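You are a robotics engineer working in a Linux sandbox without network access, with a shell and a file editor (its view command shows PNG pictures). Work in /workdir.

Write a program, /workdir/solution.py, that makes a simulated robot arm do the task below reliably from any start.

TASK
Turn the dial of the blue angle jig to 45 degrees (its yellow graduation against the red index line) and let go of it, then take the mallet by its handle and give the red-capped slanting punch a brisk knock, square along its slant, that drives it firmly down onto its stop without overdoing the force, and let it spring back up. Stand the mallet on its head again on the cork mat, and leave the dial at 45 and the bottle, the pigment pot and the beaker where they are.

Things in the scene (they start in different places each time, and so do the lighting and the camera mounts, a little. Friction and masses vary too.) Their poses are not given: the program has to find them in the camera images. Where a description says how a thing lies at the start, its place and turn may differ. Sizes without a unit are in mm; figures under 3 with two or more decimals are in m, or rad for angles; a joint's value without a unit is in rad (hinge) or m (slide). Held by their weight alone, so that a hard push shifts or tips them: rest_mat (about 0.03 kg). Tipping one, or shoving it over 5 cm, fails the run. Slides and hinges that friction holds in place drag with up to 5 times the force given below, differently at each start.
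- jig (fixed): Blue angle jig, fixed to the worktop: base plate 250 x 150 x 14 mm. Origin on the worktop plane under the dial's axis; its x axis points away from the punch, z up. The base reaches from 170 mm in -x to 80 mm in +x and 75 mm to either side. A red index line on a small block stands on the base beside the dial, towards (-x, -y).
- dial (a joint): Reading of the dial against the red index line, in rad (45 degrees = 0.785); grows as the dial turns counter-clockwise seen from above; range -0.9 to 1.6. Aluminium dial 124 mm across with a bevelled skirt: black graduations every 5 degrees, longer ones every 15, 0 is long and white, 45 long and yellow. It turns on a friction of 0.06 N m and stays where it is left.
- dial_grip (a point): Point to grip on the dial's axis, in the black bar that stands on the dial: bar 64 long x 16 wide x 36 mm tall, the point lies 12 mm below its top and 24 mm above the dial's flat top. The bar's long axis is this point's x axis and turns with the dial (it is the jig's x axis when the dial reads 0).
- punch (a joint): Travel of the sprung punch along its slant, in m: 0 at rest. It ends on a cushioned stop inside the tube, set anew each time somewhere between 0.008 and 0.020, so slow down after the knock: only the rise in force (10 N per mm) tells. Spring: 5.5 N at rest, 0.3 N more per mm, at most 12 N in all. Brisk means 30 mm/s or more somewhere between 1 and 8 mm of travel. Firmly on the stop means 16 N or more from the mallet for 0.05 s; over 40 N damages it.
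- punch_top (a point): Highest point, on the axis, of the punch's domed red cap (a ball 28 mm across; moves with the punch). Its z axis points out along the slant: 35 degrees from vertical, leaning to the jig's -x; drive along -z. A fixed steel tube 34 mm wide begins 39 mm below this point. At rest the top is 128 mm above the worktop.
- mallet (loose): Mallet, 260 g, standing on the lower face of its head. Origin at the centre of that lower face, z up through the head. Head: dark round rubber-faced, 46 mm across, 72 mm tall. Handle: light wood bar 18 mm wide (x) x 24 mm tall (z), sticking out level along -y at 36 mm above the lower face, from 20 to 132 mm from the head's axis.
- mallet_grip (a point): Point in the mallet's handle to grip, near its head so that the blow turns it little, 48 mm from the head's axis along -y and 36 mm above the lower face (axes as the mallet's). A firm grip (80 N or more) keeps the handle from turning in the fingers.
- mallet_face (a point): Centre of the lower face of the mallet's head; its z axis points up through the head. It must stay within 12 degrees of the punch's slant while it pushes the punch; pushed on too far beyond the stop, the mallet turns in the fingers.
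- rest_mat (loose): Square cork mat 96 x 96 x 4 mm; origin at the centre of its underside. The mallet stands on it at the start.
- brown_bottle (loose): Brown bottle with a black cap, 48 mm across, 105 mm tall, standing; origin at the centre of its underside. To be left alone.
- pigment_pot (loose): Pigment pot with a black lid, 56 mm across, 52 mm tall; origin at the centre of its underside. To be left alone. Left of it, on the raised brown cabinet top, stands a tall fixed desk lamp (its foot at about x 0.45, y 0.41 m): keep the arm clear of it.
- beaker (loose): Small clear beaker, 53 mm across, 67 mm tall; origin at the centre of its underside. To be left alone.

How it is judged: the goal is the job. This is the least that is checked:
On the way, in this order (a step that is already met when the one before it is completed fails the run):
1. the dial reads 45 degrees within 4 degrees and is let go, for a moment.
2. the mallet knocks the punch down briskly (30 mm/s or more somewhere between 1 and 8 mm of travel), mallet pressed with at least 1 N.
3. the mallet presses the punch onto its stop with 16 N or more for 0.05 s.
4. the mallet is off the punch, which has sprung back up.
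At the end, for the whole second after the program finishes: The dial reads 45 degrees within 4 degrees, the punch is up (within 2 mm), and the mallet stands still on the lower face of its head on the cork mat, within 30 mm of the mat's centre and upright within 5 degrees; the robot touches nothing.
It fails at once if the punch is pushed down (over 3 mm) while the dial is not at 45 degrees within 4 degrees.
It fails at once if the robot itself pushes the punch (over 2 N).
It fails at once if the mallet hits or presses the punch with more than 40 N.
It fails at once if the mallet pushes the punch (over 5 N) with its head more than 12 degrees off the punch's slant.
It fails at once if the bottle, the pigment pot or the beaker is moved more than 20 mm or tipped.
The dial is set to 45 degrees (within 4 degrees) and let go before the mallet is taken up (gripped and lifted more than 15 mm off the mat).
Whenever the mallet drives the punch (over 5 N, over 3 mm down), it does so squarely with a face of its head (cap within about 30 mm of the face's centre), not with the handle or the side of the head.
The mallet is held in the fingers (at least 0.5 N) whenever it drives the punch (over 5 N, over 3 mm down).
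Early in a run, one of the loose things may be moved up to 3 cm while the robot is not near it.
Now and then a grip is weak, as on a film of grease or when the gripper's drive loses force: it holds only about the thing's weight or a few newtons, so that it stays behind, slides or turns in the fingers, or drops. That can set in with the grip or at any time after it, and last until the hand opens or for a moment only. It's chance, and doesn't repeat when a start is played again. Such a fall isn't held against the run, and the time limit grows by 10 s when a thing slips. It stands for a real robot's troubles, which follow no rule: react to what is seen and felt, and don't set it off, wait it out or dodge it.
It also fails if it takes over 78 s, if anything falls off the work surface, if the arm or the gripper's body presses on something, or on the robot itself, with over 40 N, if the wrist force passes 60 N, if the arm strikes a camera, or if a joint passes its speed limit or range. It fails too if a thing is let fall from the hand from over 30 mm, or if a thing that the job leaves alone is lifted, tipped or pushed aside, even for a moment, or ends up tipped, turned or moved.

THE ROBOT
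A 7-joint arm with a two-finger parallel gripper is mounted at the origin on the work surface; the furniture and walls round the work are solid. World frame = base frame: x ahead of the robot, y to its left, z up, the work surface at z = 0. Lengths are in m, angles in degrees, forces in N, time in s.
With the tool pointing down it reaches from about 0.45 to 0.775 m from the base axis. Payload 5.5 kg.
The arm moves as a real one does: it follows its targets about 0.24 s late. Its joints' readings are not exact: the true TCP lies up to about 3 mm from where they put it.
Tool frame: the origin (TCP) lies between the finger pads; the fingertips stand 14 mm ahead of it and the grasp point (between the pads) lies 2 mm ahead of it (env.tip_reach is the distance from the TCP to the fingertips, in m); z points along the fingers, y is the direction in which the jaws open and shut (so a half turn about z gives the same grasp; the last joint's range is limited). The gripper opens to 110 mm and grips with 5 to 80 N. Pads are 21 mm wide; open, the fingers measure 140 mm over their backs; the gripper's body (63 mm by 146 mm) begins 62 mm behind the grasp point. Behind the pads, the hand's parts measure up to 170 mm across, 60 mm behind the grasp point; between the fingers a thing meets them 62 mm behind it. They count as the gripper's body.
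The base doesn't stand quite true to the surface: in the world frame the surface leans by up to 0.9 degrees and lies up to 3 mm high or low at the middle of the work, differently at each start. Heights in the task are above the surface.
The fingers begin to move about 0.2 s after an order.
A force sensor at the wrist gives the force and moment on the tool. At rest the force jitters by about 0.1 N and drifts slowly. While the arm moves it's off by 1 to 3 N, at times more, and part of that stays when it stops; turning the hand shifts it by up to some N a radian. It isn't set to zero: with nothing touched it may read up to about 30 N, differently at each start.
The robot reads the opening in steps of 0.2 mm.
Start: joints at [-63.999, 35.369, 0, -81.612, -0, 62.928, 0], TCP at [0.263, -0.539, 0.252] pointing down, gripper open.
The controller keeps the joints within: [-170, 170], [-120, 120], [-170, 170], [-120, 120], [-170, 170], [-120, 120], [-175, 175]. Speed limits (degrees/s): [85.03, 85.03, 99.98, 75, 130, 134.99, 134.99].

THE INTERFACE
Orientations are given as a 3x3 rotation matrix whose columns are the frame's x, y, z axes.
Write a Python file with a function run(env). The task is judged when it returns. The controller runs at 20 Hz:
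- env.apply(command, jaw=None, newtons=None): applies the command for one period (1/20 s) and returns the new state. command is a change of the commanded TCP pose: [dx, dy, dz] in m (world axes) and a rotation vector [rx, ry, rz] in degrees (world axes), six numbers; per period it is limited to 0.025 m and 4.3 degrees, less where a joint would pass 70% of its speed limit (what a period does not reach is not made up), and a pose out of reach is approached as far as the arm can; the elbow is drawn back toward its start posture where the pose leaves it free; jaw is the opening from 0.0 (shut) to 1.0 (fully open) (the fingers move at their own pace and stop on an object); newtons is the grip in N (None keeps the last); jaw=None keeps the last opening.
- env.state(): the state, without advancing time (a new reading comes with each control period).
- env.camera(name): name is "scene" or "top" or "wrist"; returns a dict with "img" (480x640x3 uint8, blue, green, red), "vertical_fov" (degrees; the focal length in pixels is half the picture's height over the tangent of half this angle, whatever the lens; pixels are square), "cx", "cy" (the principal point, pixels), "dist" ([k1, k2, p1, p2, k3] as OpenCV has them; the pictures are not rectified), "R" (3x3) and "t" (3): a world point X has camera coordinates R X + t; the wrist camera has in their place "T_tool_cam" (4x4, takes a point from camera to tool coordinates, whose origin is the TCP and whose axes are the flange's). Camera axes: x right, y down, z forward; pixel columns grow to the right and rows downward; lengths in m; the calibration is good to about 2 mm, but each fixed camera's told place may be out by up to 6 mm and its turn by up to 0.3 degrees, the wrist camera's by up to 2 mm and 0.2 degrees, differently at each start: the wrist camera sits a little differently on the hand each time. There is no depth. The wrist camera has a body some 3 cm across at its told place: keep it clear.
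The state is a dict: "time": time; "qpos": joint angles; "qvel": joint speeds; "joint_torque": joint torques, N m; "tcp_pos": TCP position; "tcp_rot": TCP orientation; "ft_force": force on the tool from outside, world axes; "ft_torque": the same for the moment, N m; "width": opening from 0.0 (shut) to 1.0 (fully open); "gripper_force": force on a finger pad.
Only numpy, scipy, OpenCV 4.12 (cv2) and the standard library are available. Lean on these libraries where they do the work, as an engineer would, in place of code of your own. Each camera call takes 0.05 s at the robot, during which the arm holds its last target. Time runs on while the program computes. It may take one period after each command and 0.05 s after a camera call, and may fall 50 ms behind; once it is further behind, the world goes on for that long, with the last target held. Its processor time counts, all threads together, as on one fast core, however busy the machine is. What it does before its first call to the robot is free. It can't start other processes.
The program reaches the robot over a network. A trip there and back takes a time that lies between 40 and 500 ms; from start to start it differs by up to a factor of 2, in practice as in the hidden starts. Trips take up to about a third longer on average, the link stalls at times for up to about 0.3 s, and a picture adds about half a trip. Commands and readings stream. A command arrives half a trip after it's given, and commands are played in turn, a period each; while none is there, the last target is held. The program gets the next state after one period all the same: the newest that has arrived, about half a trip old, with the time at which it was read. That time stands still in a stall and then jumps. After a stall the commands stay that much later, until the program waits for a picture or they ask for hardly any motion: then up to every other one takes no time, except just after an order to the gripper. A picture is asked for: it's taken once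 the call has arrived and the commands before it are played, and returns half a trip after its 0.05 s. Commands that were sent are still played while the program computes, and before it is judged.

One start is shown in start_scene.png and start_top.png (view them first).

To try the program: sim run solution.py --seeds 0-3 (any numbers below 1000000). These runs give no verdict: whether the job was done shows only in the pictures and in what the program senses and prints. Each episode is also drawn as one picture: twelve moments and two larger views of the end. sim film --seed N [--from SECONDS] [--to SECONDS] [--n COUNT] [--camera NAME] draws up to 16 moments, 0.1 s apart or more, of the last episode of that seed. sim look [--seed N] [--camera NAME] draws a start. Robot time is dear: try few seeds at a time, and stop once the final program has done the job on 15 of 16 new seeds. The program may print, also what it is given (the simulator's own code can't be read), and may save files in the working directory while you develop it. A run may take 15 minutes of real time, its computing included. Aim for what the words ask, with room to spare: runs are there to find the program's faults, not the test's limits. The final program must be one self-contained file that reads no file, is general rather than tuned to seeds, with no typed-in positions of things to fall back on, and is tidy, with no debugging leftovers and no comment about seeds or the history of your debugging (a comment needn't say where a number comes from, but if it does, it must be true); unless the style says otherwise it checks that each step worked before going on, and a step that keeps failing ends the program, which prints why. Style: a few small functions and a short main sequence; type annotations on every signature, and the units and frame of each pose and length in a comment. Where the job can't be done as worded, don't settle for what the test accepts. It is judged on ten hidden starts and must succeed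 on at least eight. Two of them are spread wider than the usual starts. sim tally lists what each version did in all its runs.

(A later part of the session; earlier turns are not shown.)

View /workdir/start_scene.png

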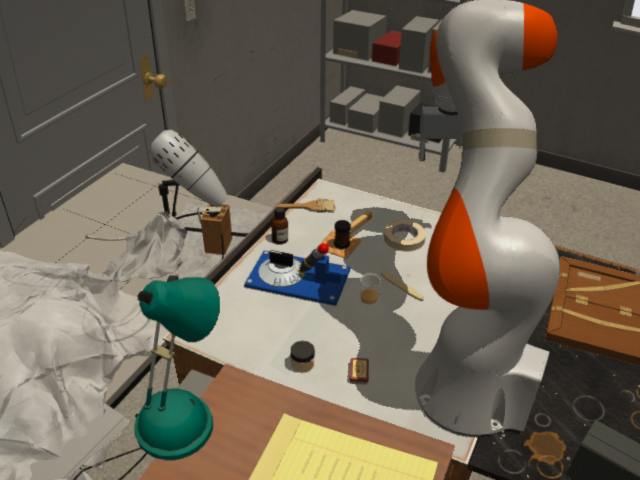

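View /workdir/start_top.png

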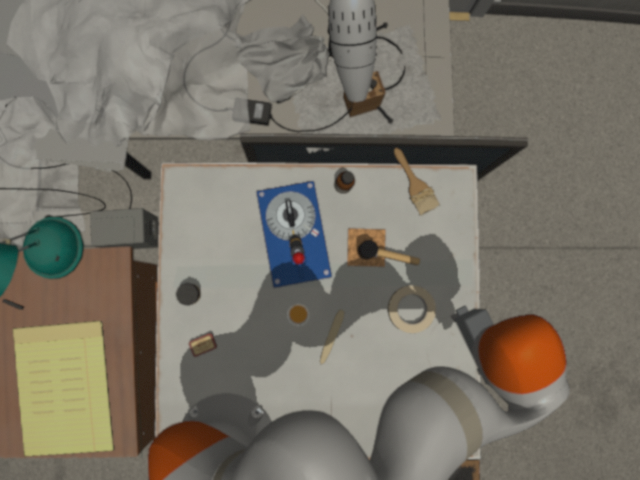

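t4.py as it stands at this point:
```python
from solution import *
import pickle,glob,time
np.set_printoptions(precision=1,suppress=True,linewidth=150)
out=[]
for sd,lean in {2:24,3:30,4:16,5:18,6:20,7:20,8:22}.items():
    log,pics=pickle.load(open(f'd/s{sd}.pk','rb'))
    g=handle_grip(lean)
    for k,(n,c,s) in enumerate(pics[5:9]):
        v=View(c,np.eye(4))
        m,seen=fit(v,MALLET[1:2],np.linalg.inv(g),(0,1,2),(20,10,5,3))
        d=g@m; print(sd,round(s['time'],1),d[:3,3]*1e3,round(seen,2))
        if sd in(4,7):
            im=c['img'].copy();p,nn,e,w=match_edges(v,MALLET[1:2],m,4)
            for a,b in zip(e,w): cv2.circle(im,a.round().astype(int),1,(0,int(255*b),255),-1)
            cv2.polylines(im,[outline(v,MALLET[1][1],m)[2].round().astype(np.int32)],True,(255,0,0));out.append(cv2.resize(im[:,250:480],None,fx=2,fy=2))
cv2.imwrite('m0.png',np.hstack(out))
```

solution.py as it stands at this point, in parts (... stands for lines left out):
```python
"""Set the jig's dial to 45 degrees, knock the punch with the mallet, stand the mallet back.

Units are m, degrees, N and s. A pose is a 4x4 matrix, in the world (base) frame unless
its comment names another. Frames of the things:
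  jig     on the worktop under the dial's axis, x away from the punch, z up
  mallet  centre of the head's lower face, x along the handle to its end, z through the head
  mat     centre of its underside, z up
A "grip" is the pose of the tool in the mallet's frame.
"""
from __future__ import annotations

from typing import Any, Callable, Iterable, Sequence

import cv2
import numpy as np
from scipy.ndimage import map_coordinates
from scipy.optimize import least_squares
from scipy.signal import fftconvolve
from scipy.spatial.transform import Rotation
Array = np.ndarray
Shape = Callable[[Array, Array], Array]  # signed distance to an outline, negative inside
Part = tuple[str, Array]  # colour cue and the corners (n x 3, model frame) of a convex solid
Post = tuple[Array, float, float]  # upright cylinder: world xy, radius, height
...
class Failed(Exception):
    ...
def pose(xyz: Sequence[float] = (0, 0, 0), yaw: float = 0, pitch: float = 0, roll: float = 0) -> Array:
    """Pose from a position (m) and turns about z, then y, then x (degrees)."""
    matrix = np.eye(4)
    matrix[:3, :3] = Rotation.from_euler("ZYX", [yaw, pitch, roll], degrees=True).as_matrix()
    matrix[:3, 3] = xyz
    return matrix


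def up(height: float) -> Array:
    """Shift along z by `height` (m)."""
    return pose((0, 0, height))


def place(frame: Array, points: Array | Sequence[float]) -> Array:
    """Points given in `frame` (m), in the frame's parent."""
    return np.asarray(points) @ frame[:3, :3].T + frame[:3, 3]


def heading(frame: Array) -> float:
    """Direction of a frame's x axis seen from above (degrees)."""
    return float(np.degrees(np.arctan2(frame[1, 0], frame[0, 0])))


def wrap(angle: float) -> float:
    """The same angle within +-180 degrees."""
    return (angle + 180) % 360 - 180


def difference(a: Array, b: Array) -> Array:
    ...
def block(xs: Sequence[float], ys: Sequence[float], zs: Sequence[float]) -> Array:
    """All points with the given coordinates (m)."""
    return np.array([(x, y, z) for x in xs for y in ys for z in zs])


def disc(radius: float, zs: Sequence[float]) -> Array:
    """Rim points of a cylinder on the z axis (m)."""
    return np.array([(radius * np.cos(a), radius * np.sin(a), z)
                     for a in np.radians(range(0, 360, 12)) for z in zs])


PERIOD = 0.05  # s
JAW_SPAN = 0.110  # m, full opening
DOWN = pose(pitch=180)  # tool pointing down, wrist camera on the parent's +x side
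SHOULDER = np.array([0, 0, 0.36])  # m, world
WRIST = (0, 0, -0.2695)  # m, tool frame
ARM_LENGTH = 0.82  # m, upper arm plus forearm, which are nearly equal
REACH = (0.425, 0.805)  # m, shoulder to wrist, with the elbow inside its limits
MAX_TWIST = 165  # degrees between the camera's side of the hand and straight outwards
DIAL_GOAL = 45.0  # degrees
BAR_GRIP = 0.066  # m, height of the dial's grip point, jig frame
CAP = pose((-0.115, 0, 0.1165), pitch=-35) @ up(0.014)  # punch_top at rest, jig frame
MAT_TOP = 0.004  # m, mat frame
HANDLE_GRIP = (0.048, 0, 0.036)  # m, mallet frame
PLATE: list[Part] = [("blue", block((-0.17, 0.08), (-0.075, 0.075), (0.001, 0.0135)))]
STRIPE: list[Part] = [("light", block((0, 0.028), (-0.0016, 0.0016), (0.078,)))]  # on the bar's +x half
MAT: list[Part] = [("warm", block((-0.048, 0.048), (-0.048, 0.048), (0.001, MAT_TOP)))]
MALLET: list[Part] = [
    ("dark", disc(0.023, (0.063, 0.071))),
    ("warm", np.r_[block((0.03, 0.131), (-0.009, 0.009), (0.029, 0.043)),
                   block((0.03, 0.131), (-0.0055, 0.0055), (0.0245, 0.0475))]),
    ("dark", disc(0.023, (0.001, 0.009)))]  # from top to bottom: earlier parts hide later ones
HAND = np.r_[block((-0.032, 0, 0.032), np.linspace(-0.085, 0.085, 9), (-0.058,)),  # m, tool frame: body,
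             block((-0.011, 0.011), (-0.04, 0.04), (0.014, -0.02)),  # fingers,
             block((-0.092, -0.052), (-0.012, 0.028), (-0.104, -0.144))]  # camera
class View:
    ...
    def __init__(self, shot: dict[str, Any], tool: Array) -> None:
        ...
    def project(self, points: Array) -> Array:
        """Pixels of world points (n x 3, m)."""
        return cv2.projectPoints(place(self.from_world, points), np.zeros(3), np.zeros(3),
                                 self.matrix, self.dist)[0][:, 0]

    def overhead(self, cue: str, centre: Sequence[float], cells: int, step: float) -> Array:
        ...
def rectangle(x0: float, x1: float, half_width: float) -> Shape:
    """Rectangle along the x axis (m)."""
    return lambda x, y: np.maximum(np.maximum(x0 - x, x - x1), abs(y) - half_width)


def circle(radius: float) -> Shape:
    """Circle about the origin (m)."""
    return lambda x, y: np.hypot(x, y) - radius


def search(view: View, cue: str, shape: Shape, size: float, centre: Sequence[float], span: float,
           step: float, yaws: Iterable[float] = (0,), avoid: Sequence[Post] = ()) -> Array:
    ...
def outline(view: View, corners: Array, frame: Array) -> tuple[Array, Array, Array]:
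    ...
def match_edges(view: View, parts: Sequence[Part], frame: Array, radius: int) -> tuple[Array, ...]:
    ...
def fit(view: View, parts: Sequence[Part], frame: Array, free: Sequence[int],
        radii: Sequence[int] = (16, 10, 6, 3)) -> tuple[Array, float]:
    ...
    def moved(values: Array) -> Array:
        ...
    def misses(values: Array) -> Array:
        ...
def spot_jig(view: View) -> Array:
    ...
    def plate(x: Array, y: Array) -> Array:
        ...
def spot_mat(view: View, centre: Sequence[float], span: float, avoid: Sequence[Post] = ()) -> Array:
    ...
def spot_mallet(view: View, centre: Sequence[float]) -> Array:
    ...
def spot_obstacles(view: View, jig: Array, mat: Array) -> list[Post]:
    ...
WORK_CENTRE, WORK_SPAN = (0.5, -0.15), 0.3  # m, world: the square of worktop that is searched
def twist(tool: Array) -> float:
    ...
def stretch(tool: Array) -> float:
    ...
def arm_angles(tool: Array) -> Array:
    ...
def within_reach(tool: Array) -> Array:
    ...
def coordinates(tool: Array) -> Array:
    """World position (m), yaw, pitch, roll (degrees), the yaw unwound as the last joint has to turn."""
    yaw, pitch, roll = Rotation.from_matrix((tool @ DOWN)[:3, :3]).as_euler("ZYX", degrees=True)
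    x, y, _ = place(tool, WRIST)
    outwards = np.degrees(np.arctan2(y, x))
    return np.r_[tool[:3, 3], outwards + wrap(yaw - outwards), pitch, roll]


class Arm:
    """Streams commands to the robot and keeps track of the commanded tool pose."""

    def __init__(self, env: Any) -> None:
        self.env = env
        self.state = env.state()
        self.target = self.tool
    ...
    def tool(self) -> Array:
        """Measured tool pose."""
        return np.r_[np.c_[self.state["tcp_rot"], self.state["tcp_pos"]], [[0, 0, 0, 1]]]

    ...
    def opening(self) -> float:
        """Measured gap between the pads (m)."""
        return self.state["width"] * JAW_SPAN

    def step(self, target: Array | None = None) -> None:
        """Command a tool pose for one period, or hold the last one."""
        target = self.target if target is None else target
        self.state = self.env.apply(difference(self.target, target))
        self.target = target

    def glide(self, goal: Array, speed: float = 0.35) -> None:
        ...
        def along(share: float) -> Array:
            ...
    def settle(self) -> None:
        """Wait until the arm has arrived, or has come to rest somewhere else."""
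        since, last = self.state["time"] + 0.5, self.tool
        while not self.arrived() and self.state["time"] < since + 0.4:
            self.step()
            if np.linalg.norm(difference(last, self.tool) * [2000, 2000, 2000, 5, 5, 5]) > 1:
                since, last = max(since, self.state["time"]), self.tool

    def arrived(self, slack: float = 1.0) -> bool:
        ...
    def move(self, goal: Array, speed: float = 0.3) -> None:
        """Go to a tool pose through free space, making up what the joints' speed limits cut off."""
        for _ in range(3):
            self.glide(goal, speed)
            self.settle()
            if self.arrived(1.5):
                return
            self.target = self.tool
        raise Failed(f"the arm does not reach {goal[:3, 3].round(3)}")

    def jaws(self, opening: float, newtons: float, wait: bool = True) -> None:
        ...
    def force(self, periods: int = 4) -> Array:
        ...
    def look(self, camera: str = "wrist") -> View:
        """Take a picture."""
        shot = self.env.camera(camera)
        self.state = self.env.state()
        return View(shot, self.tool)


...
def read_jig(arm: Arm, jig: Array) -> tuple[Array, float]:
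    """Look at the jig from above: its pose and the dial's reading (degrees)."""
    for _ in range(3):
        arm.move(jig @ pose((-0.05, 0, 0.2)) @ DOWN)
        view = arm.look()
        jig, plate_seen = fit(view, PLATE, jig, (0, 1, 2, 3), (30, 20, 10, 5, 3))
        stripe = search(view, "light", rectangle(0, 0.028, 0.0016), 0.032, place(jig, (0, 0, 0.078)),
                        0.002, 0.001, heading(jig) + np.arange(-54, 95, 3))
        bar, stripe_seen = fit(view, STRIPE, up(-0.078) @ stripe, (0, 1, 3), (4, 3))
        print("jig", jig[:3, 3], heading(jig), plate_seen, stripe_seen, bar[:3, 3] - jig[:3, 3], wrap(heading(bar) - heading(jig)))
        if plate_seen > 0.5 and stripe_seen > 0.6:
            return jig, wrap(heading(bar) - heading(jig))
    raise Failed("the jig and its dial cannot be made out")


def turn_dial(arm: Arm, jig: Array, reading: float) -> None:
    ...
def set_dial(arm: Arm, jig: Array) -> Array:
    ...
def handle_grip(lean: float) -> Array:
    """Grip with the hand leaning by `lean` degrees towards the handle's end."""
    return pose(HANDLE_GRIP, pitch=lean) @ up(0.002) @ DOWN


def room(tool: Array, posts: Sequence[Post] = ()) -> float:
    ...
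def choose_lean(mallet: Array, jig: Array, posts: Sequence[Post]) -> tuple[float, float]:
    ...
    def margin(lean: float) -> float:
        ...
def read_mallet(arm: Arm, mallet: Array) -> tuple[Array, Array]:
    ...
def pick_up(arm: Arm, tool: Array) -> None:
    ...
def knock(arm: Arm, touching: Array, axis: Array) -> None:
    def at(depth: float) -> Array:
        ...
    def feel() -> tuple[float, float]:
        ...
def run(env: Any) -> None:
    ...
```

```bash
cd /workdir; cp solution.py v1.py; cat > solution.py <<'E'
"""Set the jig's dial to 45 degrees, knock the punch with the mallet, stand the mallet back.

Units are m, degrees, N and s. A pose is a 4x4 matrix, in the world (base) frame unless
its comment names another. Frames of the things:
  jig     on the worktop under the dial's axis, x away from the punch, z up
  mallet  centre of the head's lower face, x along the handle to its end, z through the head
  mat     centre of its underside, z up
A "grip" is the pose of the tool in the mallet's frame.

The punch leans towards the base, too near for the elbow if the hand were square to the
mallet. So the hand leans towards the handle's end, and knocks with the handle pointing away.
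"""
from __future__ import annotations

from dataclasses import dataclass
from typing import Any, Callable, Iterable, Sequence

import cv2
import numpy as np
from scipy.ndimage import map_coordinates
from scipy.optimize import least_squares
from scipy.signal import fftconvolve
from scipy.spatial.transform import Rotation

Array = np.ndarray
Shape = Callable[[Array, Array], Array]  # signed distance (m) from x, y to an outline, negative inside
Part = tuple[str, Array]  # colour cue and corners (n x 3, m, the thing's frame) of a convex solid
Post = tuple[Array, float, float]  # upright cylinder: world xy, radius, height (m)

cv2.setNumThreads(1)


class Failed(Exception):
    """A step keeps failing; the message says why."""


class Slipped(Exception):
    """The mallet is no longer held as it was taken."""


# ---------------------------------------------------------------- geometry

def pose(xyz: Sequence[float] = (0, 0, 0), yaw: float = 0, pitch: float = 0, roll: float = 0) -> Array:
    """Pose from a position (m) and turns about z, then y, then x (degrees)."""
    matrix = np.eye(4)
    matrix[:3, :3] = Rotation.from_euler("ZYX", [yaw, pitch, roll], degrees=True).as_matrix()
    matrix[:3, 3] = xyz
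    return matrix


def up(height: float) -> Array:
    """Shift along z by `height` (m)."""
    return pose((0, 0, height))


def place(frame: Array, points: Array | Sequence[float]) -> Array:
    """Points given in `frame` (m), in the frame's parent."""
    return np.asarray(points) @ frame[:3, :3].T + frame[:3, 3]


def heading(frame: Array) -> float:
    """Direction of a frame's x axis seen from above (degrees)."""
    return float(np.degrees(np.arctan2(frame[1, 0], frame[0, 0])))


def wrap(angle: float) -> float:
    """The same angle within +-180 degrees."""
    return (angle + 180) % 360 - 180


def difference(a: Array, b: Array) -> Array:
    """Shift (m) and rotation vector (degrees) that take pose a to pose b, in their parent's axes."""
    turn = Rotation.from_matrix(b[:3, :3] @ a[:3, :3].T).as_rotvec(degrees=True)
    return np.r_[b[:3, 3] - a[:3, 3], turn]


def block(xs: Sequence[float], ys: Sequence[float], zs: Sequence[float]) -> Array:
    """All points with the given coordinates (m)."""
    return np.array([(x, y, z) for x in xs for y in ys for z in zs])


def disc(radius: float, zs: Sequence[float]) -> Array:
    """Rim points of a cylinder on the z axis (m)."""
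    return np.array([(radius * np.cos(a), radius * np.sin(a), z)
                     for a in np.radians(range(0, 360, 12)) for z in zs])


def rounded(corners: Array, radius: float) -> Array:
    """Points of a convex solid grown by `radius` (m) all round."""
    directions = np.array([d / np.linalg.norm(d) for d in block(*[(-1, 0, 1)] * 3) if d.any()])
    return (corners[:, None] + radius * directions).reshape(-1, 3)


# The robot
PERIOD = 0.05  # s
JAW_SPAN = 0.110  # m, full opening
DOWN = pose(pitch=180)  # tool pointing down, wrist camera on the parent frame's +x side
SHOULDER = np.array([0, 0, 0.36])  # m, world
WRIST = (0, 0, -0.2695)  # m, tool frame
ARM_LENGTH = 0.82  # m, upper arm plus forearm, which are nearly equal
REACH = (0.425, 0.805)  # m, shoulder to wrist, with the elbow inside its limits
MAX_TWIST = 165  # degrees between the hand's camera side and straight outwards
HAND = np.r_[block((-0.032, 0, 0.032), np.linspace(-0.085, 0.085, 9), (-0.058,)),  # m, tool frame: body,
             block((-0.011, 0.011), (-0.04, 0.04), (0.014, -0.02)),  # fingers,
             block((-0.092, -0.052), (-0.012, 0.028), (-0.104, -0.144))]  # camera
SEARCH_CENTRE, SEARCH_SPAN = (0.5, -0.15), 0.3  # m, world: the square of worktop that is searched

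# The things
BAR_GRIP, BAR_TOP = 0.066, 0.078  # m, heights on the dial's bar, jig frame
CAP = pose((-0.115, 0, 0.1165), pitch=-35) @ up(0.014)  # punch_top at rest, jig frame
STOP_STIFFNESS = 10_000  # N/m
MAT_TOP = 0.004  # m, mat frame
HEAD_RADIUS = 0.023  # m
HANDLE_GRIP = (0.048, 0, 0.036)  # m, mallet frame
PLATE: Part = ("blue", block((-0.17, 0.08), (-0.075, 0.075), (0.001, 0.0135)))
STRIPE: Part = ("light", block((0, 0.028), (-0.0016, 0.0016), (BAR_TOP,)))  # along the bar's +x half
MAT: Part = ("wood", block((-0.048, 0.048), (-0.048, 0.048), (0.001, MAT_TOP)))
HANDLE: Part = ("wood", rounded(block((0.028, 0.128), (-0.005, 0.005), (0.028, 0.044)), 0.004))
MALLET = (("dark", disc(HEAD_RADIUS, (0.063, 0.071))), HANDLE, ("dark", disc(HEAD_RADIUS, (0.001, 0.009))))

# The job
DIAL_GOAL = 45.0  # degrees
NARROW = 0.046  # m, opening with which the fingers go round the bar or the handle
FIRM = 80.0  # N, grip on the handle
CARRY = 0.15  # m, height of the mallet's face over the mat on the way, clear of the punch
KNOCK_TRAVEL = 0.009  # m, of the punch; at most 1 mm into the nearest stop
PRESS_LEAST, PRESS_MOST = 19.0, 25.0  # N, on the stop


# ---------------------------------------------------------------- vision

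class View:
    """One picture with its calibration, as log-colour cues whose contrasts hardly depend on the light."""

    def __init__(self, shot: dict[str, Any], tool: Array) -> None:
        focal = shot["img"].shape[0] / 2 / np.tan(np.radians(shot["vertical_fov"] / 2))
        self.matrix = np.array([[focal, 0, shot["cx"]], [0, focal, shot["cy"]], [0, 0, 1]])
        self.dist = np.asarray(shot["dist"], float)
        if "T_tool_cam" in shot:
            self.from_world = np.linalg.inv(tool @ shot["T_tool_cam"])[:3]
        else:
            self.from_world = np.c_[shot["R"], shot["t"]]
        blue, green, red = cv2.split(np.log(shot["img"].astype(np.float32) + 12))
        self.cues = {"light": red, "dark": -red, "blue": blue - red, "wood": np.maximum(red - blue, -0.1),
                     "cork": red - green, "amber": green - blue}

    def project(self, points: Array) -> Array:
        """Pixels of world points (n x 3, m)."""
        return cv2.projectPoints(place(self.from_world, points), np.zeros(3), np.zeros(3),
                                 self.matrix, self.dist)[0][:, 0]

    def overhead(self, cue: str, centre: Sequence[float], cells: int, step: float) -> Array:
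        """A cue mapped onto the level plane through `centre` (m, world), +-`cells` of `step` m."""
        x, y, z = centre
        grid = np.array([[step, 0, x - cells * step], [0, step, y - cells * step], [0, 0, z], [0, 0, 1]])
        maps = cv2.initUndistortRectifyMap(self.matrix, self.dist, np.linalg.inv(self.from_world @ grid),
                                           np.eye(3), (2 * cells + 1,) * 2, cv2.CV_32FC1)
        return cv2.remap(self.cues[cue], *maps, cv2.INTER_LINEAR, borderMode=cv2.BORDER_REPLICATE)


def rectangle(x0: float, x1: float, half_width: float) -> Shape:
    """Rectangle along the x axis (m)."""
    return lambda x, y: np.maximum(np.maximum(x0 - x, x - x1), abs(y) - half_width)


def circle(radius: float) -> Shape:
    """Circle about the origin (m)."""
    return lambda x, y: np.hypot(x, y) - radius


def search(view: View, cue: str, shape: Shape, size: float, centre: Sequence[float], span: float, step: float,
           yaws: Iterable[float] = (0,), avoid: Sequence[Post] = (), faint: float = 0.12) -> Array:
    """Level pose within +-`span` of `centre` (m, world) where a flat shape stands out most from its rim.

    `size` is a radius that holds the shape and its rim and `step` the grid's pitch (m).
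    Contrasts below `faint` count little. The shape's origin keeps 35 mm clear of the posts to avoid.
    """
    n, m = round(size / step), round(span / step)
    plan = view.overhead(cue, centre, n + m, step)
    plan = np.clip(plan - np.median(plan), -1, 1)
    spots = np.dstack(np.mgrid[-m:m + 1, -m:m + 1][::-1]) * step + centre[:2]
    free = np.all([np.linalg.norm(spots - xy, axis=2) > radius + 0.035 for xy, radius, _ in avoid], axis=0)
    yaws = np.fromiter(yaws, float)
    cos, sin = (f(np.radians(yaws))[:, None, None] for f in (np.cos, np.sin))
    y, x = np.mgrid[-n:n + 1, -n:n + 1] * -step  # mirrored, as a convolution needs it
    distance = shape(cos * x + sin * y, cos * y - sin * x)
    inside, rim = (np.float32(mask / mask.sum(axis=(1, 2), keepdims=True))
                   for mask in (distance < 0, (distance >= 0) & (distance < 0.012)))
    inner, outer, squares = (fftconvolve(image[None], weights, "valid", axes=(1, 2))
                             for image, weights in ((plan, inside), (plan, rim), (plan ** 2, inside + rim)))
    score = (inner - outer) / np.sqrt(abs(squares - (inner ** 2 + outer ** 2) / 2) + faint ** 2) * free
    turn, row, column = np.unravel_index(score.argmax(), score.shape)
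    return pose((*spots[row, column], centre[2]), yaws[turn])


def outline(view: View, corners: Array, frame: Array, count: int = 80) -> tuple[Array, Array, Array]:
    """Silhouette of a convex solid at `frame`: points on it (m, in `frame`), their normals, its polygon (pixels)."""
    pixels = view.project(place(frame, corners)).astype(np.float32)
    ring = cv2.convexHull(pixels, returnPoints=False)[:, 0]
    ring = np.r_[ring, ring[0]]
    sides = np.diff(pixels[ring], axis=0)
    lengths = np.linalg.norm(sides, axis=1)
    walked = np.r_[0, lengths.cumsum()]
    marks = (np.arange(count) + 0.5) / count * walked[-1]
    points = np.transpose([np.interp(marks, walked, axis) for axis in corners[ring].T])
    side = walked.searchsorted(marks) - 1
    return points, sides[side, ::-1] * (1, -1) / lengths[side, None], pixels[ring]


def match_edges(view: View, parts: Sequence[Part], frame: Array, radius: int) -> tuple[Array, ...]:
    """Silhouette points (m, in `frame`), their normals, the best edges within `radius` pixels, and weights.

    Earlier parts hide later ones.
    """
    offsets = np.arange(-radius - 2, radius + 2.1, 0.5)
    rows, polygons = [], []
    for cue, corners in parts:
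        points, normals, polygon = outline(view, corners, frame)
        pixels = view.project(place(frame, points))
        shown = [all(cv2.pointPolygonTest(cover, tuple(p), True) < -3 for cover in polygons) for p in pixels]
        polygons.append(polygon)
        probes = pixels[:, None] + normals[:, None] * offsets[:, None]
        profile = map_coordinates(view.cues[cue], [probes[..., 1], probes[..., 0]], order=1, mode="nearest")
        drop = cv2.filter2D(profile, -1, np.float32([[1, 2, 2, 1, 0, -1, -2, -2, -1]]) / 6)[:, 4:-4]
        peak = (drop * (1 - 0.4 * abs(offsets[4:-4]) / radius)).argmax(axis=1)
        edges = pixels + normals * offsets[4 + peak, None]
        weight = np.clip(drop.max(axis=1) / 0.08 - 0.7, 0, 1)
        rows.append((points[shown], normals[shown], edges[shown], weight[shown]))
    return tuple(np.concatenate(column) for column in zip(*rows))


def fit(view: View, parts: Sequence[Part], frame: Array, free: Sequence[int] = (0, 1, 2, 3),
        radii: Sequence[int] = (18, 10, 5, 3)) -> tuple[Array, float]:
    """A thing's pose refined on the picture's edges, and the share of its outline that is seen there.

    `free` picks what may change among the thing's own x, y, z, yaw, pitch and roll.
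    """
    def moved(values: Array) -> Array:
        change = np.zeros(6)  # mm and degrees
        change[list(free)] = values
        return frame @ pose(change[:3] / 1000, *change[3:])

    def misses(values: Array) -> Array:
        return ((view.project(place(moved(values), points)) - edges) * normals).sum(axis=1)

    still = np.zeros(len(free))
    for radius in radii:
        points, normals, edges, weight = match_edges(view, parts, frame, radius)
        frame = moved(least_squares(lambda v: np.r_[weight * misses(v), 0.1 * v], still,
                                    loss="cauchy", f_scale=radius / 4, max_nfev=8).x)
    return frame, float(np.mean((abs(misses(still)) < 2) & (weight > 0.3)))


def spot_jig(view: View) -> Array:
    """Rough pose of the jig, anywhere on the worktop."""
    def plate(x: Array, y: Array) -> Array:
        return np.maximum(rectangle(-0.17, 0.08, 0.075)(x, y), -circle(0.062)(x, y))
    return up(-0.014) @ search(view, "blue", plate, 0.2, (*SEARCH_CENTRE, 0.014), SEARCH_SPAN,
                               0.008, range(0, 360, 6))


def spot_mat(view: View, centre: Sequence[float], span: float, avoid: Sequence[Post]) -> Array:
    """Rough pose of the mat within +-`span` of `centre` (m, world xy)."""
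    return up(-MAT_TOP) @ search(view, "cork", rectangle(-0.048, 0.048, 0.048), 0.085, (*centre, MAT_TOP),
                                 span, 0.004, range(0, 90, 6), avoid)


def spot_mallet(view: View, centre: Sequence[float], span: float, avoid: Sequence[Post] = ()) -> Array:
    """Rough pose of the standing mallet within +-`span` of `centre` (m, world xy)."""
    head = search(view, "dark", circle(0.025), 0.04, (*centre, 0.04), span, 0.002, avoid=avoid)
    return up(-0.036) @ search(view, "wood", rectangle(0.058, 0.132, 0.009), 0.15, head[:3, 3],
                               0.003, 0.003, range(0, 360, 3))


@dataclass
class Scene:
    """Where the things were last seen: poses in the world frame, and what the hand must keep clear of."""
    jig: Array
    mat: Array
    mallet: Array
    posts: list[Post]


def survey(view: View) -> Scene:
    """Rough places of everything, from the top camera. The pot is taken to be as tall as the bottle."""
    jig = spot_jig(view)
    posts = [(jig[:2, 3], 0.07, BAR_TOP), (place(jig, (-0.1, 0, 0))[:2], 0.05, 0.13)]
    mat = spot_mat(view, SEARCH_CENTRE, SEARCH_SPAN, posts)
    for cue, seen_at, height in ("amber", 0.01, 0.067), ("dark", 0.06, 0.105), ("dark", 0.06, 0.105):
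        found = search(view, cue, circle(0.025), 0.04, (*SEARCH_CENTRE, seen_at), SEARCH_SPAN, 0.004,
                       avoid=[*posts, (mat[:2, 3], 0.03, 0.0)], faint=0.45)
        posts.append((found[:2, 3], 0.028, height))
    return Scene(jig, mat, spot_mallet(view, mat[:2, 3], 0.05), posts)


# ---------------------------------------------------------------- the arm

def stretch(tool: Array) -> float:
    """Distance from the shoulder to the wrist (m) at a tool pose."""
    return float(np.linalg.norm(place(tool, WRIST) - SHOULDER))


def arm_angles(tool: Array) -> Array:
    """Base, shoulder and elbow angles (degrees) at a tool pose, with the elbow up."""
    x, y, z = place(tool, WRIST) - SHOULDER
    elbow = 2 * np.arccos(min(stretch(tool) / ARM_LENGTH, 1))
    return np.degrees([np.arctan2(y, x), np.arctan2(np.hypot(x, y), z) - elbow / 2, elbow])


def coordinates(tool: Array) -> Array:
    """World position (m), yaw, pitch and roll (degrees), the yaw kept to what the last joint can turn."""
    yaw, pitch, roll = Rotation.from_matrix((tool @ DOWN)[:3, :3]).as_euler("ZYX", degrees=True)
    outwards = arm_angles(tool)[0]
    return np.r_[tool[:3, 3], outwards + np.clip(wrap(yaw - outwards), -MAX_TWIST, MAX_TWIST), pitch, roll]


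def reachable(values: Array) -> Array:
    """The tool pose with these coordinates, shifted towards or away from the base as far as the elbow needs."""
    tool = pose(values[:3], *values[3:]) @ DOWN
    x, y, z = place(tool, WRIST) - SHOULDER
    scale = np.sqrt(np.clip(stretch(tool), *REACH) ** 2 - z ** 2) / np.hypot(x, y) - 1
    return pose((x * scale, y * scale, 0)) @ tool


class Arm:
    """Streams commands to the robot and keeps track of the commanded tool pose."""

    def __init__(self, env: Any) -> None:
        self.env = env
        self.state = env.state()
        self.target = self.home = self.tool
        self.watch_grip = False

    @property
    def tool(self) -> Array:
        """Measured tool pose."""
        return np.r_[np.c_[self.state["tcp_rot"], self.state["tcp_pos"]], [[0, 0, 0, 1]]]

    @property
    def opening(self) -> float:
        """Measured gap between the pads (m)."""
        return self.state["width"] * JAW_SPAN

    @property
    def empty(self) -> bool:
        """Whether the fingers have shut further than the handle lets them."""
        return self.opening < 0.012

    def step(self, target: Array | None = None) -> None:
        """Command a tool pose for one period, or hold the last one."""
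        target = self.target if target is None else target
        self.state = self.env.apply(difference(self.target, target))
        self.target = target
        if self.watch_grip and (self.empty or self.state["gripper_force"] < FIRM / 2):
            self.watch_grip = False
            raise Slipped("the grip gave way")

    def glide(self, goal: Array) -> None:
        """Send a smooth straight move to a tool pose, without waiting for its end."""
        start = coordinates(self.target)
        change = coordinates(goal) - start
        distance, turn = np.linalg.norm(change[:3]), np.linalg.norm(change[3:])
        angles = [arm_angles(reachable(start + share * change)) for share in np.linspace(0, 1, 5)]
        swing = abs(np.diff(angles, axis=0)).max() * 4
        duration = max(distance / 0.3, turn / 52, swing / 30, 1.8 * np.sqrt(distance), 0.15)
        for share in (1 - np.cos(np.linspace(0, np.pi, int(duration / PERIOD) + 2)[1:])) / 2:
            self.step(reachable(start + share * change))

    def near(self, tool: Array, metres: float) -> bool:
        """Whether the measured pose is this close to a tool pose, counting a degree as 2.5 mm."""
        error = difference(self.tool, tool)
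        return max(np.linalg.norm(error[:3]), np.linalg.norm(error[3:]) * 0.0025) < metres

    def settle(self) -> None:
        """Wait until the arm has arrived, or has come to rest somewhere else."""
        moved, last = self.state["time"] + 0.5, self.tool
        while not self.near(self.target, 0.001) and self.state["time"] < moved + 0.4:
            self.step()
            if not self.near(last, 0.0005):
                moved, last = max(moved, self.state["time"]), self.tool

    def move(self, goal: Array) -> None:
        """Go to a tool pose through free space, making up what the joints' speed limits cut off."""
        for _ in range(3):
            self.glide(goal)
            self.settle()
            if self.near(self.target, 0.0015):
                return
            self.target = self.tool
        raise Failed(f"the arm does not reach {goal[:3, 3].round(3)}")

    def jaws(self, opening: float, newtons: float, wait: bool = True) -> None:
        """Order an opening (m) and a grip force (N), and wait until the fingers have moved and stopped."""
        self.state = self.env.apply(np.zeros(6), jaw=opening / JAW_SPAN, newtons=newtons)
        moved, first, last = self.state["time"], self.opening, self.opening
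        while wait and self.state["time"] < moved + (0.15 if abs(last - first) > 0.002 else 1.2):
            self.step()
            if abs(self.opening - last) > 0.0003:
                moved, last = self.state["time"], self.opening

    def force(self, periods: int = 4) -> Array:
        """Mean wrist force (N, world axes, not zeroed) while the target is held."""
        readings = []
        for _ in range(periods):
            self.step()
            readings.append(self.state["ft_force"])
        return np.mean(readings, axis=0)

    def look(self, camera: str = "wrist") -> View:
        """Take a picture."""
        shot = self.env.camera(camera)
        self.state = self.env.state()
        return View(shot, self.tool)


class Stroke:
    """Moves along one line, feeling the force against them. Depths (m) count from where the arm stands now."""

    def __init__(self, arm: Arm, direction: Array) -> None:
        self.arm, self.direction = arm, direction  # unit vector, world
        self.origin, self.zero = arm.target, arm.force()

    def at(self, depth: float) -> Array:
        """Tool pose at a depth."""
        return pose(depth * self.direction) @ self.origin

    @property
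    def depth(self) -> float:
        """Measured depth."""
        return (self.arm.tool - self.origin)[:3, 3] @ self.direction

    @property
    def force(self) -> float:
        """Measured force against the stroke (N)."""
        return (self.zero - self.arm.state["ft_force"]) @ self.direction

    def creep(self, lead: float) -> None:
        """Advance for one period, the target at most `lead` (m) past the last reading, however old that is."""
        sent = (self.arm.target - self.origin)[:3, 3] @ self.direction
        self.arm.step(self.at(np.clip(self.depth + lead, sent, sent + 0.0005)))

    def touch(self, lead: float, newtons: float, limit: float) -> tuple[float, float] | None:
        """Creep until a force is felt: the depths just before and after, or None if none is met by `limit` (m)."""
        free, deadline = self.depth, self.arm.state["time"] + 12
        while self.force < newtons:
            free = self.depth
            if free > limit or self.arm.state["time"] > deadline:
                return None
            self.creep(lead)
        return free, self.depth


# ---------------------------------------------------------------- the dial

def read_dial(arm: Arm, scene: Scene) -> float:
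    """Measure the jig from above and return the dial's reading (degrees)."""
    arm.jaws(JAW_SPAN, 20, wait=False)
    for _ in range(3):
        arm.move(scene.jig @ pose((-0.05, 0, 0.2)) @ DOWN)
        view = arm.look()
        jig, plate_seen = fit(view, [PLATE], scene.jig, radii=(30, 20, 10, 5, 3))
        stripe = search(view, "light", rectangle(0, 0.028, 0.0016), 0.04, place(jig, (0, 0, BAR_TOP)),
                        0.003, 0.001, heading(jig) + np.arange(-54, 95, 3))
        bar, stripe_seen = fit(view, [STRIPE], up(-BAR_TOP) @ stripe, (0, 1, 3), (4, 3))
        if plate_seen > 0.55:
            scene.jig = jig
            if stripe_seen > 0.6:
                return wrap(heading(bar) - heading(jig))
    raise Failed("the jig and its dial cannot be made out")


def turn_dial(arm: Arm, jig: Array, reading: float) -> None:
    """Take the dial's bar, turn it from `reading` (degrees) to the goal, let go and back off."""
    start, end = (jig @ pose((0, 0, BAR_GRIP + 0.002), yaw) @ DOWN for yaw in (reading, DIAL_GOAL))
    arm.jaws(NARROW, 20, wait=False)
    arm.glide(up(0.06) @ start)
    arm.move(start)
    zero = arm.force(2)
    arm.jaws(0, 22)
    across = start[:3, 1]
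    give = across * ((arm.force(2) - zero) @ across) / 10_000  # m, world: yield 1 mm per 10 N to centre on the bar
    arm.glide(pose(give) @ end)
    arm.settle()
    arm.jaws(NARROW, 20)
    arm.glide(up(0.09) @ end)


def set_dial(arm: Arm, scene: Scene) -> None:
    """Turn the dial until it is seen to stand at the goal."""
    turns = 0
    while abs((reading := read_dial(arm, scene)) - DIAL_GOAL) > 2:
        if turns == 4:
            raise Failed(f"the dial still reads {reading:.0f} degrees")
        turn_dial(arm, scene.jig, reading)
        turns += 1
    print(f"dial at {reading:.1f} degrees")


# ---------------------------------------------------------------- planning the grip

def handle_grip(lean: float) -> Array:
    """Grip with the hand leaning by `lean` degrees towards the handle's end."""
    return pose(HANDLE_GRIP, pitch=lean) @ up(0.002) @ DOWN


def clearance(points: Array, posts: Sequence[Post]) -> float:
    """Smallest gap (m) between world points and the posts."""
    return min((np.maximum(np.linalg.norm(points[:, :2] - xy, axis=1) - radius, points[:, 2] - height).min()
                for xy, radius, height in posts), default=np.inf)


def room(tool: Array, posts: Sequence[Post] = ()) -> float:
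    """Smallest margin (m) of a tool pose to the arm's reach and to the posts."""
    return min(stretch(tool) - REACH[0], REACH[1] - stretch(tool), clearance(place(tool, HAND), posts))


def best_grip(scene: Scene, mallet: Array, to_knock: bool) -> tuple[Array, float]:
    """The least leaning grip with good room at the mallet and, if wanted, at the punch; and that room (m)."""
    def margin(grip: Array) -> float:
        at_punch = room(scene.jig @ CAP @ up(0.02) @ grip) if to_knock else np.inf
        return min(room(mallet @ grip, scene.posts), at_punch, 0.025)
    grip = max(map(handle_grip, range(10 if to_knock else 0, 46, 2)), key=margin)
    return grip, margin(grip)


def best_rest(scene: Scene, grip: Array, to_knock: bool) -> Array:
    """Pose of the mallet in the middle of the mat, turned no more than this grip and the next one need."""
    def margin(rest: Array) -> float:
        return min(room(rest @ grip, scene.posts), clearance(place(rest, HANDLE[1]), scene.posts),
                   best_grip(scene, rest, True)[1] if to_knock else np.inf, 0.012)
    return max((pose(place(scene.mat, (0, 0, MAT_TOP)), heading(scene.mallet) + turn)
                for turn in sorted(range(-90, 91, 15), key=abs)), key=margin)


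def plan(scene: Scene, to_knock: bool) -> tuple[Array, Array, bool]:
    """The next grip, the mallet's pose when it is put down, and whether to knock in between.

    If no grip suits both the mallet as it stands and the punch, the mallet is first turned on its mat.
    """
    grip, margin = best_grip(scene, scene.mallet, to_knock)
    if to_knock and margin < 0.003:
        plain = best_grip(scene, scene.mallet, False)[0]
        rest = best_rest(scene, plain, True)
        if best_grip(scene, rest, True)[1] > margin + 0.004:
            return plain, rest, False
    return grip, best_rest(scene, grip, False), to_knock


# ---------------------------------------------------------------- the mallet

def read_mallet(arm: Arm, scene: Scene) -> bool:
    """Measure the mallet and the mat from above; whether the mallet stands near where it was expected."""
    arm.jaws(JAW_SPAN, 20, wait=False)
    for _ in range(3):
        expected = scene.mallet
        arm.move(expected @ pose((0.02, 0, 0.185)) @ DOWN)
        view = arm.look()
        mat, mat_seen = fit(view, [MAT], spot_mat(view, scene.mat[:2, 3], 0.05, scene.posts[:2]))
        mallet, seen = fit(view, MALLET, spot_mallet(view, expected[:2, 3], 0.055))
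        if mat_seen > 0.5:
            scene.mat = mat
        if seen < 0.55 or abs(mallet[2, 3] - scene.mat[2, 3]) > 0.02:
            return False
        scene.mallet = mallet
        if np.linalg.norm(place(mallet, HANDLE_GRIP) - place(expected, HANDLE_GRIP)) < 0.025:
            break
    return True


def find_mallet(arm: Arm, scene: Scene) -> None:
    """Measure the standing mallet; if it has gone astray, clear the top camera's view and search the worktop."""
    if read_mallet(arm, scene):
        return
    arm.move(arm.home)
    scene.mallet = spot_mallet(arm.look("top"), SEARCH_CENTRE, SEARCH_SPAN, scene.posts)
    if not read_mallet(arm, scene):
        raise Failed("the mallet is not to be found standing on its head")


def still_held(view: View, tool: Array, grip: Array) -> bool:
    """Whether the wrist picture, taken at the pose `tool`, shows the handle where the grip has it."""
    expected = tool @ np.linalg.inv(grip)
    mallet, seen = fit(view, [HANDLE], expected, (0, 1, 2))
    return seen > 0.45 and np.linalg.norm((mallet - expected)[:3, 3]) < 0.006


def check_grip(arm: Arm, grip: Array) -> None:
    """Raise Slipped unless the mallet is seen in the fingers as it was taken."""
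    if not still_held(arm.look(), arm.tool, grip):
        raise Slipped("the mallet has moved in the fingers")


def measure_grip(arm: Arm, grip: Array) -> Array:
    """The grip as it is now, after the handle may have turned about the pads or slid along them."""
    view = arm.look()
    if arm.empty or still_held(view, arm.tool, grip):
        return grip
    guesses = [arm.tool @ np.linalg.inv(grip) @ pose(HANDLE_GRIP, pitch=turn) @ pose(-np.add(HANDLE_GRIP, (x, 0, z)))
               for turn in range(-50, 31, 8) for x in np.arange(0, 0.05, 0.008) for z in (0, 0.01)]
    guesses.sort(key=lambda guess: -match_edges(view, [HANDLE], guess, 10)[3].mean())
    mallet, _ = max((fit(view, [HANDLE], guess, (0, 1, 2, 4)) for guess in guesses[:3]), key=lambda f: f[1])
    return np.linalg.inv(mallet) @ arm.tool


def let_go(arm: Arm) -> None:
    """Open the fingers and back off upwards."""
    arm.watch_grip = False
    arm.jaws(NARROW, 40)
    arm.glide(up(0.08) @ arm.target)


def pick_up(arm: Arm, mallet: Array, grip: Array) -> bool:
    """Take the handle and lift it a little; lets go again and returns False if the grip does not hold."""
    tool = mallet @ grip
    arm.jaws(NARROW, FIRM, wait=False)
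    arm.move(up(0.06) @ tool)
    arm.move(tool)
    arm.jaws(0, FIRM)
    arm.watch_grip = True
    try:
        arm.force(3)
        arm.move(up(0.014) @ tool)
        check_grip(arm, grip)
    except Slipped as slip:
        print(f"{slip} at the pick-up")
        let_go(arm)
        return False
    return True


def tipped(angle: float) -> Array:
    """The mallet tipped onto the far edge of its face, handle up by `angle` degrees; in its standing frame."""
    return pose((-HEAD_RADIUS, 0, 0), pitch=-angle) @ pose((HEAD_RADIUS, 0, 0))


def put_down(arm: Arm, rest: Array, grip: Array) -> None:
    """Stand the mallet at `rest`. If it droops in the fingers, land its edge and roll it upright in a light grip."""
    arm.watch_grip = False
    held, droop = grip, 0.0
    for height in max(CARRY, arm.target[2, 3] - (rest @ grip)[2, 3]), 0.04:
        arm.glide(up(height) @ rest @ tipped(droop) @ held)
        held = measure_grip(arm, held)
        droop = max(difference(grip, held)[4], 0)
        if arm.empty:
            print("the mallet has dropped")
            return
    arm.move(up(0.003 if held is grip else 0.008) @ rest @ tipped(droop) @ held)
    if Stroke(arm, np.array([0, 0, -1.0])).touch(0.0012, 1.3, 0.022) is None:
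        print("the mat was not felt")
    landed = arm.tool
    if droop > 8:
        arm.jaws(0, 6, wait=False)
        arm.force(6)
        for angle in np.linspace(droop, 0, int(droop)):
            arm.step(pose((rest @ (tipped(angle) - tipped(droop)) @ held)[:3, 3]) @ landed)
        arm.settle()
    else:
        arm.step(landed)
    let_go(arm)


# ---------------------------------------------------------------- the punch

def feel_cap(stroke: Stroke) -> float:
    """Depth (m) at which the mallet's face meets the cap; felt again if a gap in the readings hid it."""
    for _ in range(3):
        depths = stroke.touch(0.003, 3.0, 0.02)
        if depths is None:
            raise Slipped("the cap was not felt")
        if depths[1] - depths[0] < 0.001:
            break
        stroke.arm.move(stroke.at(depths[0] - 0.003))
    return depths[0]


def swing(stroke: Stroke, cap: float) -> float:
    """Knock from 10 mm above the depth `cap` (m); returns the punch's speed (m/s) from 1.5 to 3 mm of travel."""
    arm, times, depths = stroke.arm, [], []
    arm.move(stroke.at(cap - 0.01))
    for depth in np.linspace(cap - 0.01, cap + KNOCK_TRAVEL, 4)[1:]:
        arm.step(stroke.at(depth))
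    deadline = arm.state["time"] + 2
    while stroke.depth < cap + 0.007 and arm.state["time"] < deadline:
        arm.step()
        times.append(arm.state["time"])
        depths.append(stroke.depth - cap)
    return 0.0015 / max(np.ptp(np.interp((0.0015, 0.003), depths, times)), 0.001) if max(depths) > 0.003 else 0.0


def press(stroke: Stroke, cap: float) -> float:
    """Creep onto the stop, never commanding more than would raise the force to its bound; returns the force (N)."""
    firm_since, deadline = stroke.arm.state["time"], stroke.arm.state["time"] + 15
    while stroke.arm.state["time"] < firm_since + 0.25 or stroke.force < PRESS_LEAST:
        stroke.creep((PRESS_MOST - stroke.force) / STOP_STIFFNESS)
        if stroke.force < PRESS_LEAST:
            firm_since = stroke.arm.state["time"]
        if stroke.force < 3 or stroke.depth > cap + 0.025 or stroke.arm.state["time"] > deadline:
            raise Slipped("the mallet gave way before the stop")
    return stroke.force


def strike(stroke: Stroke) -> bool:
    """Knock the punch and press it onto its stop; whether that was brisk and the punch came back up."""
    for _ in range(3):
        cap = feel_cap(stroke)
        speed = swing(stroke, cap)
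        if speed > 0.033:
            force = press(stroke, cap)
            print(f"knocked at {speed * 1000:.0f} mm/s, {force:.0f} N on the stop at "
                  f"{(stroke.depth - cap) * 1000:.0f} mm")
            stroke.arm.watch_grip = False
            stroke.arm.move(stroke.at(cap + 0.001))
            return stroke.force > 1.5
        stroke.arm.move(stroke.at(cap - 0.003))
    return False


def knock(arm: Arm, jig: Array, grip: Array) -> bool:
    """Carry the mallet to the punch, strike, and back off along the slant; whether the knock is done."""
    cap, done = jig @ CAP, False
    try:
        arm.glide(up(CARRY - 0.014) @ arm.target)
        arm.glide(cap @ up(0.05) @ grip)
        check_grip(arm, grip)
        arm.move(cap @ up(0.009) @ grip)
        done = strike(Stroke(arm, -cap[:3, 2]))
    except Slipped as slip:
        print(slip)
    arm.watch_grip = False
    if np.linalg.norm((arm.target - cap @ grip)[:3, 3]) < 0.06:
        arm.glide(cap @ up(0.05 if done else 0.08) @ grip)
    return done


# ---------------------------------------------------------------- the job

def do_job(arm: Arm) -> None:
    """Set the dial, then take up the mallet until the knock is done and the mallet is seen on its mat."""
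    scene = survey(arm.look("top"))
    set_dial(arm, scene)
    find_mallet(arm, scene)
    knocked = False
    for _ in range(5):
        grip, rest, knock_now = plan(scene, not knocked)
        if pick_up(arm, scene.mallet, grip):
            if knock_now:
                knocked = knock(arm, scene.jig, grip)
            else:
                arm.watch_grip = False
                arm.glide(up(CARRY) @ arm.target)
            put_down(arm, rest, grip)
            scene.mallet = rest
            if arm.empty:
                set_dial(arm, scene)  # the fall may have jolted it
        find_mallet(arm, scene)
        off_centre = np.linalg.norm((scene.mallet - scene.mat)[:2, 3])
        if knocked and off_centre < 0.02:
            print(f"done: the mallet stands {off_centre * 1000:.0f} mm from the mat's centre")
            return
    raise Failed("the mallet does not get back onto its mat" if knocked else "the knock keeps failing")


def run(env: Any) -> None:
    """Entry point."""
    try:
        do_job(Arm(env))
    except Failed as failure:
        print(f"stopped: {failure}")
E
cat > t5.py <<'E'
from solution import *
import pickle,glob,time
np.set_printoptions(precision=1,suppress=True,linewidth=150)
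T=lambda s:np.r_[np.c_[s['tcp_rot'],s['tcp_pos']],[[0,0,0,1]]]
for sd,lean in {2:24,3:30,4:16,5:18,6:20,7:20,8:22}.items():
    log,pics=pickle.load(open(f'd/s{sd}.pk','rb'))
    g=handle_grip(lean); sc=survey(View(pics[0][1],None))
    v=View(pics[3][1],T(pics[3][2])); m,s=fit(v,MALLET,spot_mallet(v,sc.mallet[:2,3],.055)); a,ss=fit(v,[MAT],spot_mat(v,sc.mat[:2,3],.05,sc.posts[:2]));print(m[:3,3]*1e3,s,a[:3,3]*1e3,ss)
    for k,(n,c,s) in enumerate(pics[5:9]):
        v=View(c,np.eye(4))
        m,seen=fit(v,[HANDLE],np.linalg.inv(g),(0,1,2)); m2,s2=fit(v,[HANDLE],np.linalg.inv(g),(0,1,2,4))
        d=g@m; print(sd,round(s['time'],1),d[:3,3]*1e3,round(seen,2),difference(g,np.linalg.inv(m2))[4].round(1))
shot=pickle.load(open(glob.glob('d/probe*')[0],'rb'))['top']
old=pickle.load(open('d/res.pk','rb'))
for f,o in zip(sorted(glob.glob('tops/*')),old):
    shot['img']=cv2.imread(f); t=time.time(); sc=survey(View(shot,None)); t1=time.time(); g,r,k=plan(sc,True)
    print(f,'err',np.linalg.norm((sc.mallet-o[3])[:2,3]).round(3),round(wrap(heading(sc.mallet)-heading(o[3]))),'lean',difference(handle_grip(0),g)[4].round(),k,'turn',round(wrap(heading(r)-heading(sc.mallet))),round(best_grip(sc,sc.mallet,True)[1],3),round(best_grip(sc,r,True)[1],3),round(t1-t,2),round(time.time()-t1,2))
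E
python3 t5.py
```

```text
[ 453.4 -274.1   -1.4] 0.8823529411764706 [ 455.5 -277.6   -3.3] 0.825
2 24.2 [-1.8  0.5  1.4] 0.79 -0.1
2 28.6 [-1.7  0.6  1.7] 0.96 0.5
2 39.4 [-1.8  0.6  1.6] 0.95 0.4
2 43.8 [-1.8  0.5  1.4] 0.85 0.0
[ 543.4 -238.9   -0.4] 0.9095744680851063 [ 541.9 -231.7   -3.2] 0.8375
3 19.4 [-0.8  0.8  1.6] 0.84 -0.9
3 23.4 [-0.9  0.9  1.6] 0.97 -0.6
3 30.6 [-1.   0.9  1.6] 0.96 -0.6
3 34.6 [-0.8  0.8  1.6] 0.85 -0.8
[ 461.4 -183.7    2.3] 0.8723404255319149 [ 461.6 -185.    -0.1] 0.825
4 18.7 [-1.5  1.   1.2] 0.72 5.6
4 21.8 [-1.5  1.   0.9] 0.85 6.3
4 28.6 [-1.5  1.   1.1] 0.89 6.2
4 31.7 [-1.4  0.9  1. ] 0.76 5.8
[ 522.7 -400.8   -4.1] 0.8563829787234043 [ 527.6 -409.8   -6.1] 0.775
5 20.8 [ 5.9 -3.6 -5.1] 0.05 30.9
5 25.0 [ 3.3  1.7 17.9] 0.14 7.9
[ 578.7 -323.     3.5] 0.8994708994708994 [ 576.1 -316.1    0. ] 0.8375
6 20.1 [-0.4  0.1  0.6] 0.85 -0.1
6 25.4 [-0.5  0.2  0.7] 0.97 0.2
6 33.2 [-0.4  0.3  1. ] 0.94 0.5
6 38.2 [-0.4  0.2  0.6] 0.86 0.0
[ 517.6 -326.6    0.5] 0.8936170212765957 [ 513.7 -324.    -1.3] 0.875
7 21.4 [-1.6  1.6 -1.7] 0.61 1.3
7 25.7 [-1.   1.7  0.7] 0.79 1.9
7 33.4 [-0.9  1.8  1.1] 0.82 1.8
7 37.8 [-1.5  1.6 -1.6] 0.6 1.5
[ 481.7 -375.8    1.1] 0.9047619047619048 [ 487.4 -377.5   -2.1] 0.7875
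8 20.4 [-1.3  1.7  1.1] 0.74 1.4
8 24.8 [-0.8  1.9  2.6] 0.91 1.6
8 31.0 [-0.9  1.9  2.5] 0.9 1.6
8 35.5 [-1.   1.8  2.3] 0.79 1.5
tops/100.png err 0.006 3 lean 20.0 True turn 0 0.025 0.025 0.38 0.01
tops/101.png err 0.004 2 lean 22.0 True turn 0 0.025 0.025 0.36 0.01
tops/102.png err 0.005 -2 lean 0.0 False turn -15 -0.01 0.025 0.35 0.07
tops/103.png err 0.004 -3 lean 28.0 True turn 0 0.025 0.025 0.36 0.01
tops/104.png err 0.007 3 lean 20.0 True turn 0 0.025 0.025 0.43 0.01
tops/105.png err 0.003 3 lean 0.0 False turn 15 0.001 0.02 0.35 0.07
tops/106.png err 0.003 -1 lean 22.0 True turn 0 0.025 0.025 0.34 0.01
tops/107.png err 0.002 1 lean 36.0 True turn 0 0.025 0.025 0.35 0.01
tops/108.png err 0.003 1 lean 20.0 True turn 0 0.025 0.025 0.35 0.01
tops/109.png err 0.003 -1 lean 28.0 True turn 0 0.025 0.025 0.34 0.01
tops/110.png err 0.003 2 lean 22.0 True turn 0 0.025 0.025 0.33 0.01
tops/111.png err 0.0 0 lean 38.0 True turn 0 0.025 0.025 0.63 0.01
tops/112.png err 0.006 -2 lean 44.0 True turn 0 0.025 0.025 0.34 0.01
tops/113.png err 0.006 -4 lean 28.0 True turn 0 0.025 0.025 0.34 0.01
tops/114.png err 0.003 3 lean 20.0 True turn 0 0.025 0.025 0.34 0.01
tops/115.png err 0.003 -1 lean 24.0 True turn 0 0.025 0.025 0.34 0.01
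tops/116.png err 0.001 0 lean 40.0 True turn 0 0.022 0.025 0.34 0.01
tops/117.png err 0.004 -2 lean 18.0 True turn 0 0.025 0.025 0.43 0.01
tops/118.png err 0.0 0 lean 22.0 True turn 0 0.025 0.025 0.35 0.01
tops/119.png err 0.003 0 lean 24.0 True turn 0 0.025 0.025 0.35 0.01
tops/120.png err 0.006 4 lean 18.0 True turn 0 0.025 0.025 0.34 0.01
tops/121.png err 0.007 4 lean 24.0 True turn 0 0.025 0.025 0.36 0.01
tops/122.png err 0.0 1 lean 20.0 True turn 0 0.025 0.025 0.34 0.01
tops/123.png err 0.004 0 lean 18.0 True turn 0 0.025 0.025 0.63 0.01
tops/124.png err 0.007 -2 lean 28.0 True turn 0 0.025 0.025 0.36 0.01
tops/125.png err 0.003 1 lean 0.0 False turn -45 -0.009 0.025 0.36 0.07
tops/126.png err 0.003 -1 lean 34.0 True turn 0 0.025 0.025 0.36 0.01
tops/127.png err 0.003 -1 lean 30.0 True turn 0 0.025 0.025 0.36 0.01
tops/128.png err 0.003 2 lean 20.0 True turn 0 0.025 0.025 0.35 0.01
tops/129.png err 0.003 0 lean 26.0 True turn 0 0.025 0.025 0.68 0.01
tops/130.png err 0.007 3 lean 22.0 True turn 0 0.025 0.025 0.36 0.01
tops/131.png err 0.004 2 lean 20.0 True turn 0 0.025 0.025 0.36 0.01
tops/132.png err 0.006 -3 lean 28.0 True turn 0 0.025 0.025 0.35 0.01
tops/133.png err 0.005 2 lean 22.0 True turn 0 0.025 0.025 0.37 0.01
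tops/134.png err 0.002 0 lean 22.0 True turn 0 0.025 0.025 0.36 0.01
tops/135.png err 0.003 2 lean 18.0 True turn 0 0.025 0.025 0.65 0.01
tops/136.png err 0.006 -2 lean 34.0 True turn 0 0.025 0.025 0.36 0.01
tops/137.png err 0.003 -2 lean 18.0 True turn 0 0.025 0.025 0.35 0.01
tops/138.png err 0.004 -2 lean 26.0 True turn 0 0.025 0.025 0.36 0.01
tops/139.png err 0.007 1 lean 28.0 True turn 0 0.025 0.025 0.35 0.01
tops/140.png err 0.009 -4 lean 0.0 False turn 15 -0.005 0.014 0.34 0.07
tops/141.png err 0.004 0 lean 0.0 False turn 30 -0.015 0.014 0.7 0.07
tops/142.png err 0.003 1 lean 44.0 True turn 0 0.025 0.025 0.37 0.01
tops/143.png err 0.003 1 lean 44.0 True turn 0 0.023 0.023 0.36 0.01
tops/144.png err 0.004 1 lean 22.0 True turn 0 0.025 0.025 0.34 0.01
tops/145.png err 0.0 1 lean 20.0 True turn 0 0.025 0.025 0.35 0.01
tops/146.png err 0.003 1 lean 22.0 True turn 0 0.019 0.019 0.37 0.01
tops/147.png err 0.001 0 lean 24.0 True turn 0 0.025 0.025 0.66 0.01
tops/148.png err 0.003 1 lean 20.0 True turn 0 0.025 0.025 0.35 0.01
tops/149.png err 0.003 -2 lean 0.0 False turn 30 -0.028 0.025 0.35 0.07
tops/150.png err 0.004 -2 lean 34.0 True turn 0 0.025 0.025 0.34 0.01
tops/151.png err 0.003 -2 lean 20.0 True turn 0 0.025 0.025 0.34 0.01
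tops/152.png err 0.003 -1 lean 32.0 True turn 0 0.025 0.025 0.33 0.01
tops/153.png err 0.003 2 lean 38.0 True turn 0 0.02 0.024 0.6 0.01
tops/154.png err 0.003 1 lean 24.0 True turn 0 0.025 0.025 0.36 0.01
tops/155.png err 0.003 1 lean 36.0 True turn 0 0.025 0.025 0.35 0.01
tops/156.png err 0.004 -2 lean 38.0 True turn 0 0.025 0.025 0.33 0.02
tops/157.png err 0.0 1 lean 40.0 True turn 0 0.025 0.025 0.35 0.01
tops/158.png err 0.003 1 lean 18.0 True turn 15 0.007 0.025 0.35 0.01
tops/159.png err 0.007 -2 lean 26.0 True turn 0 0.025 0.025 0.66 0.01
```

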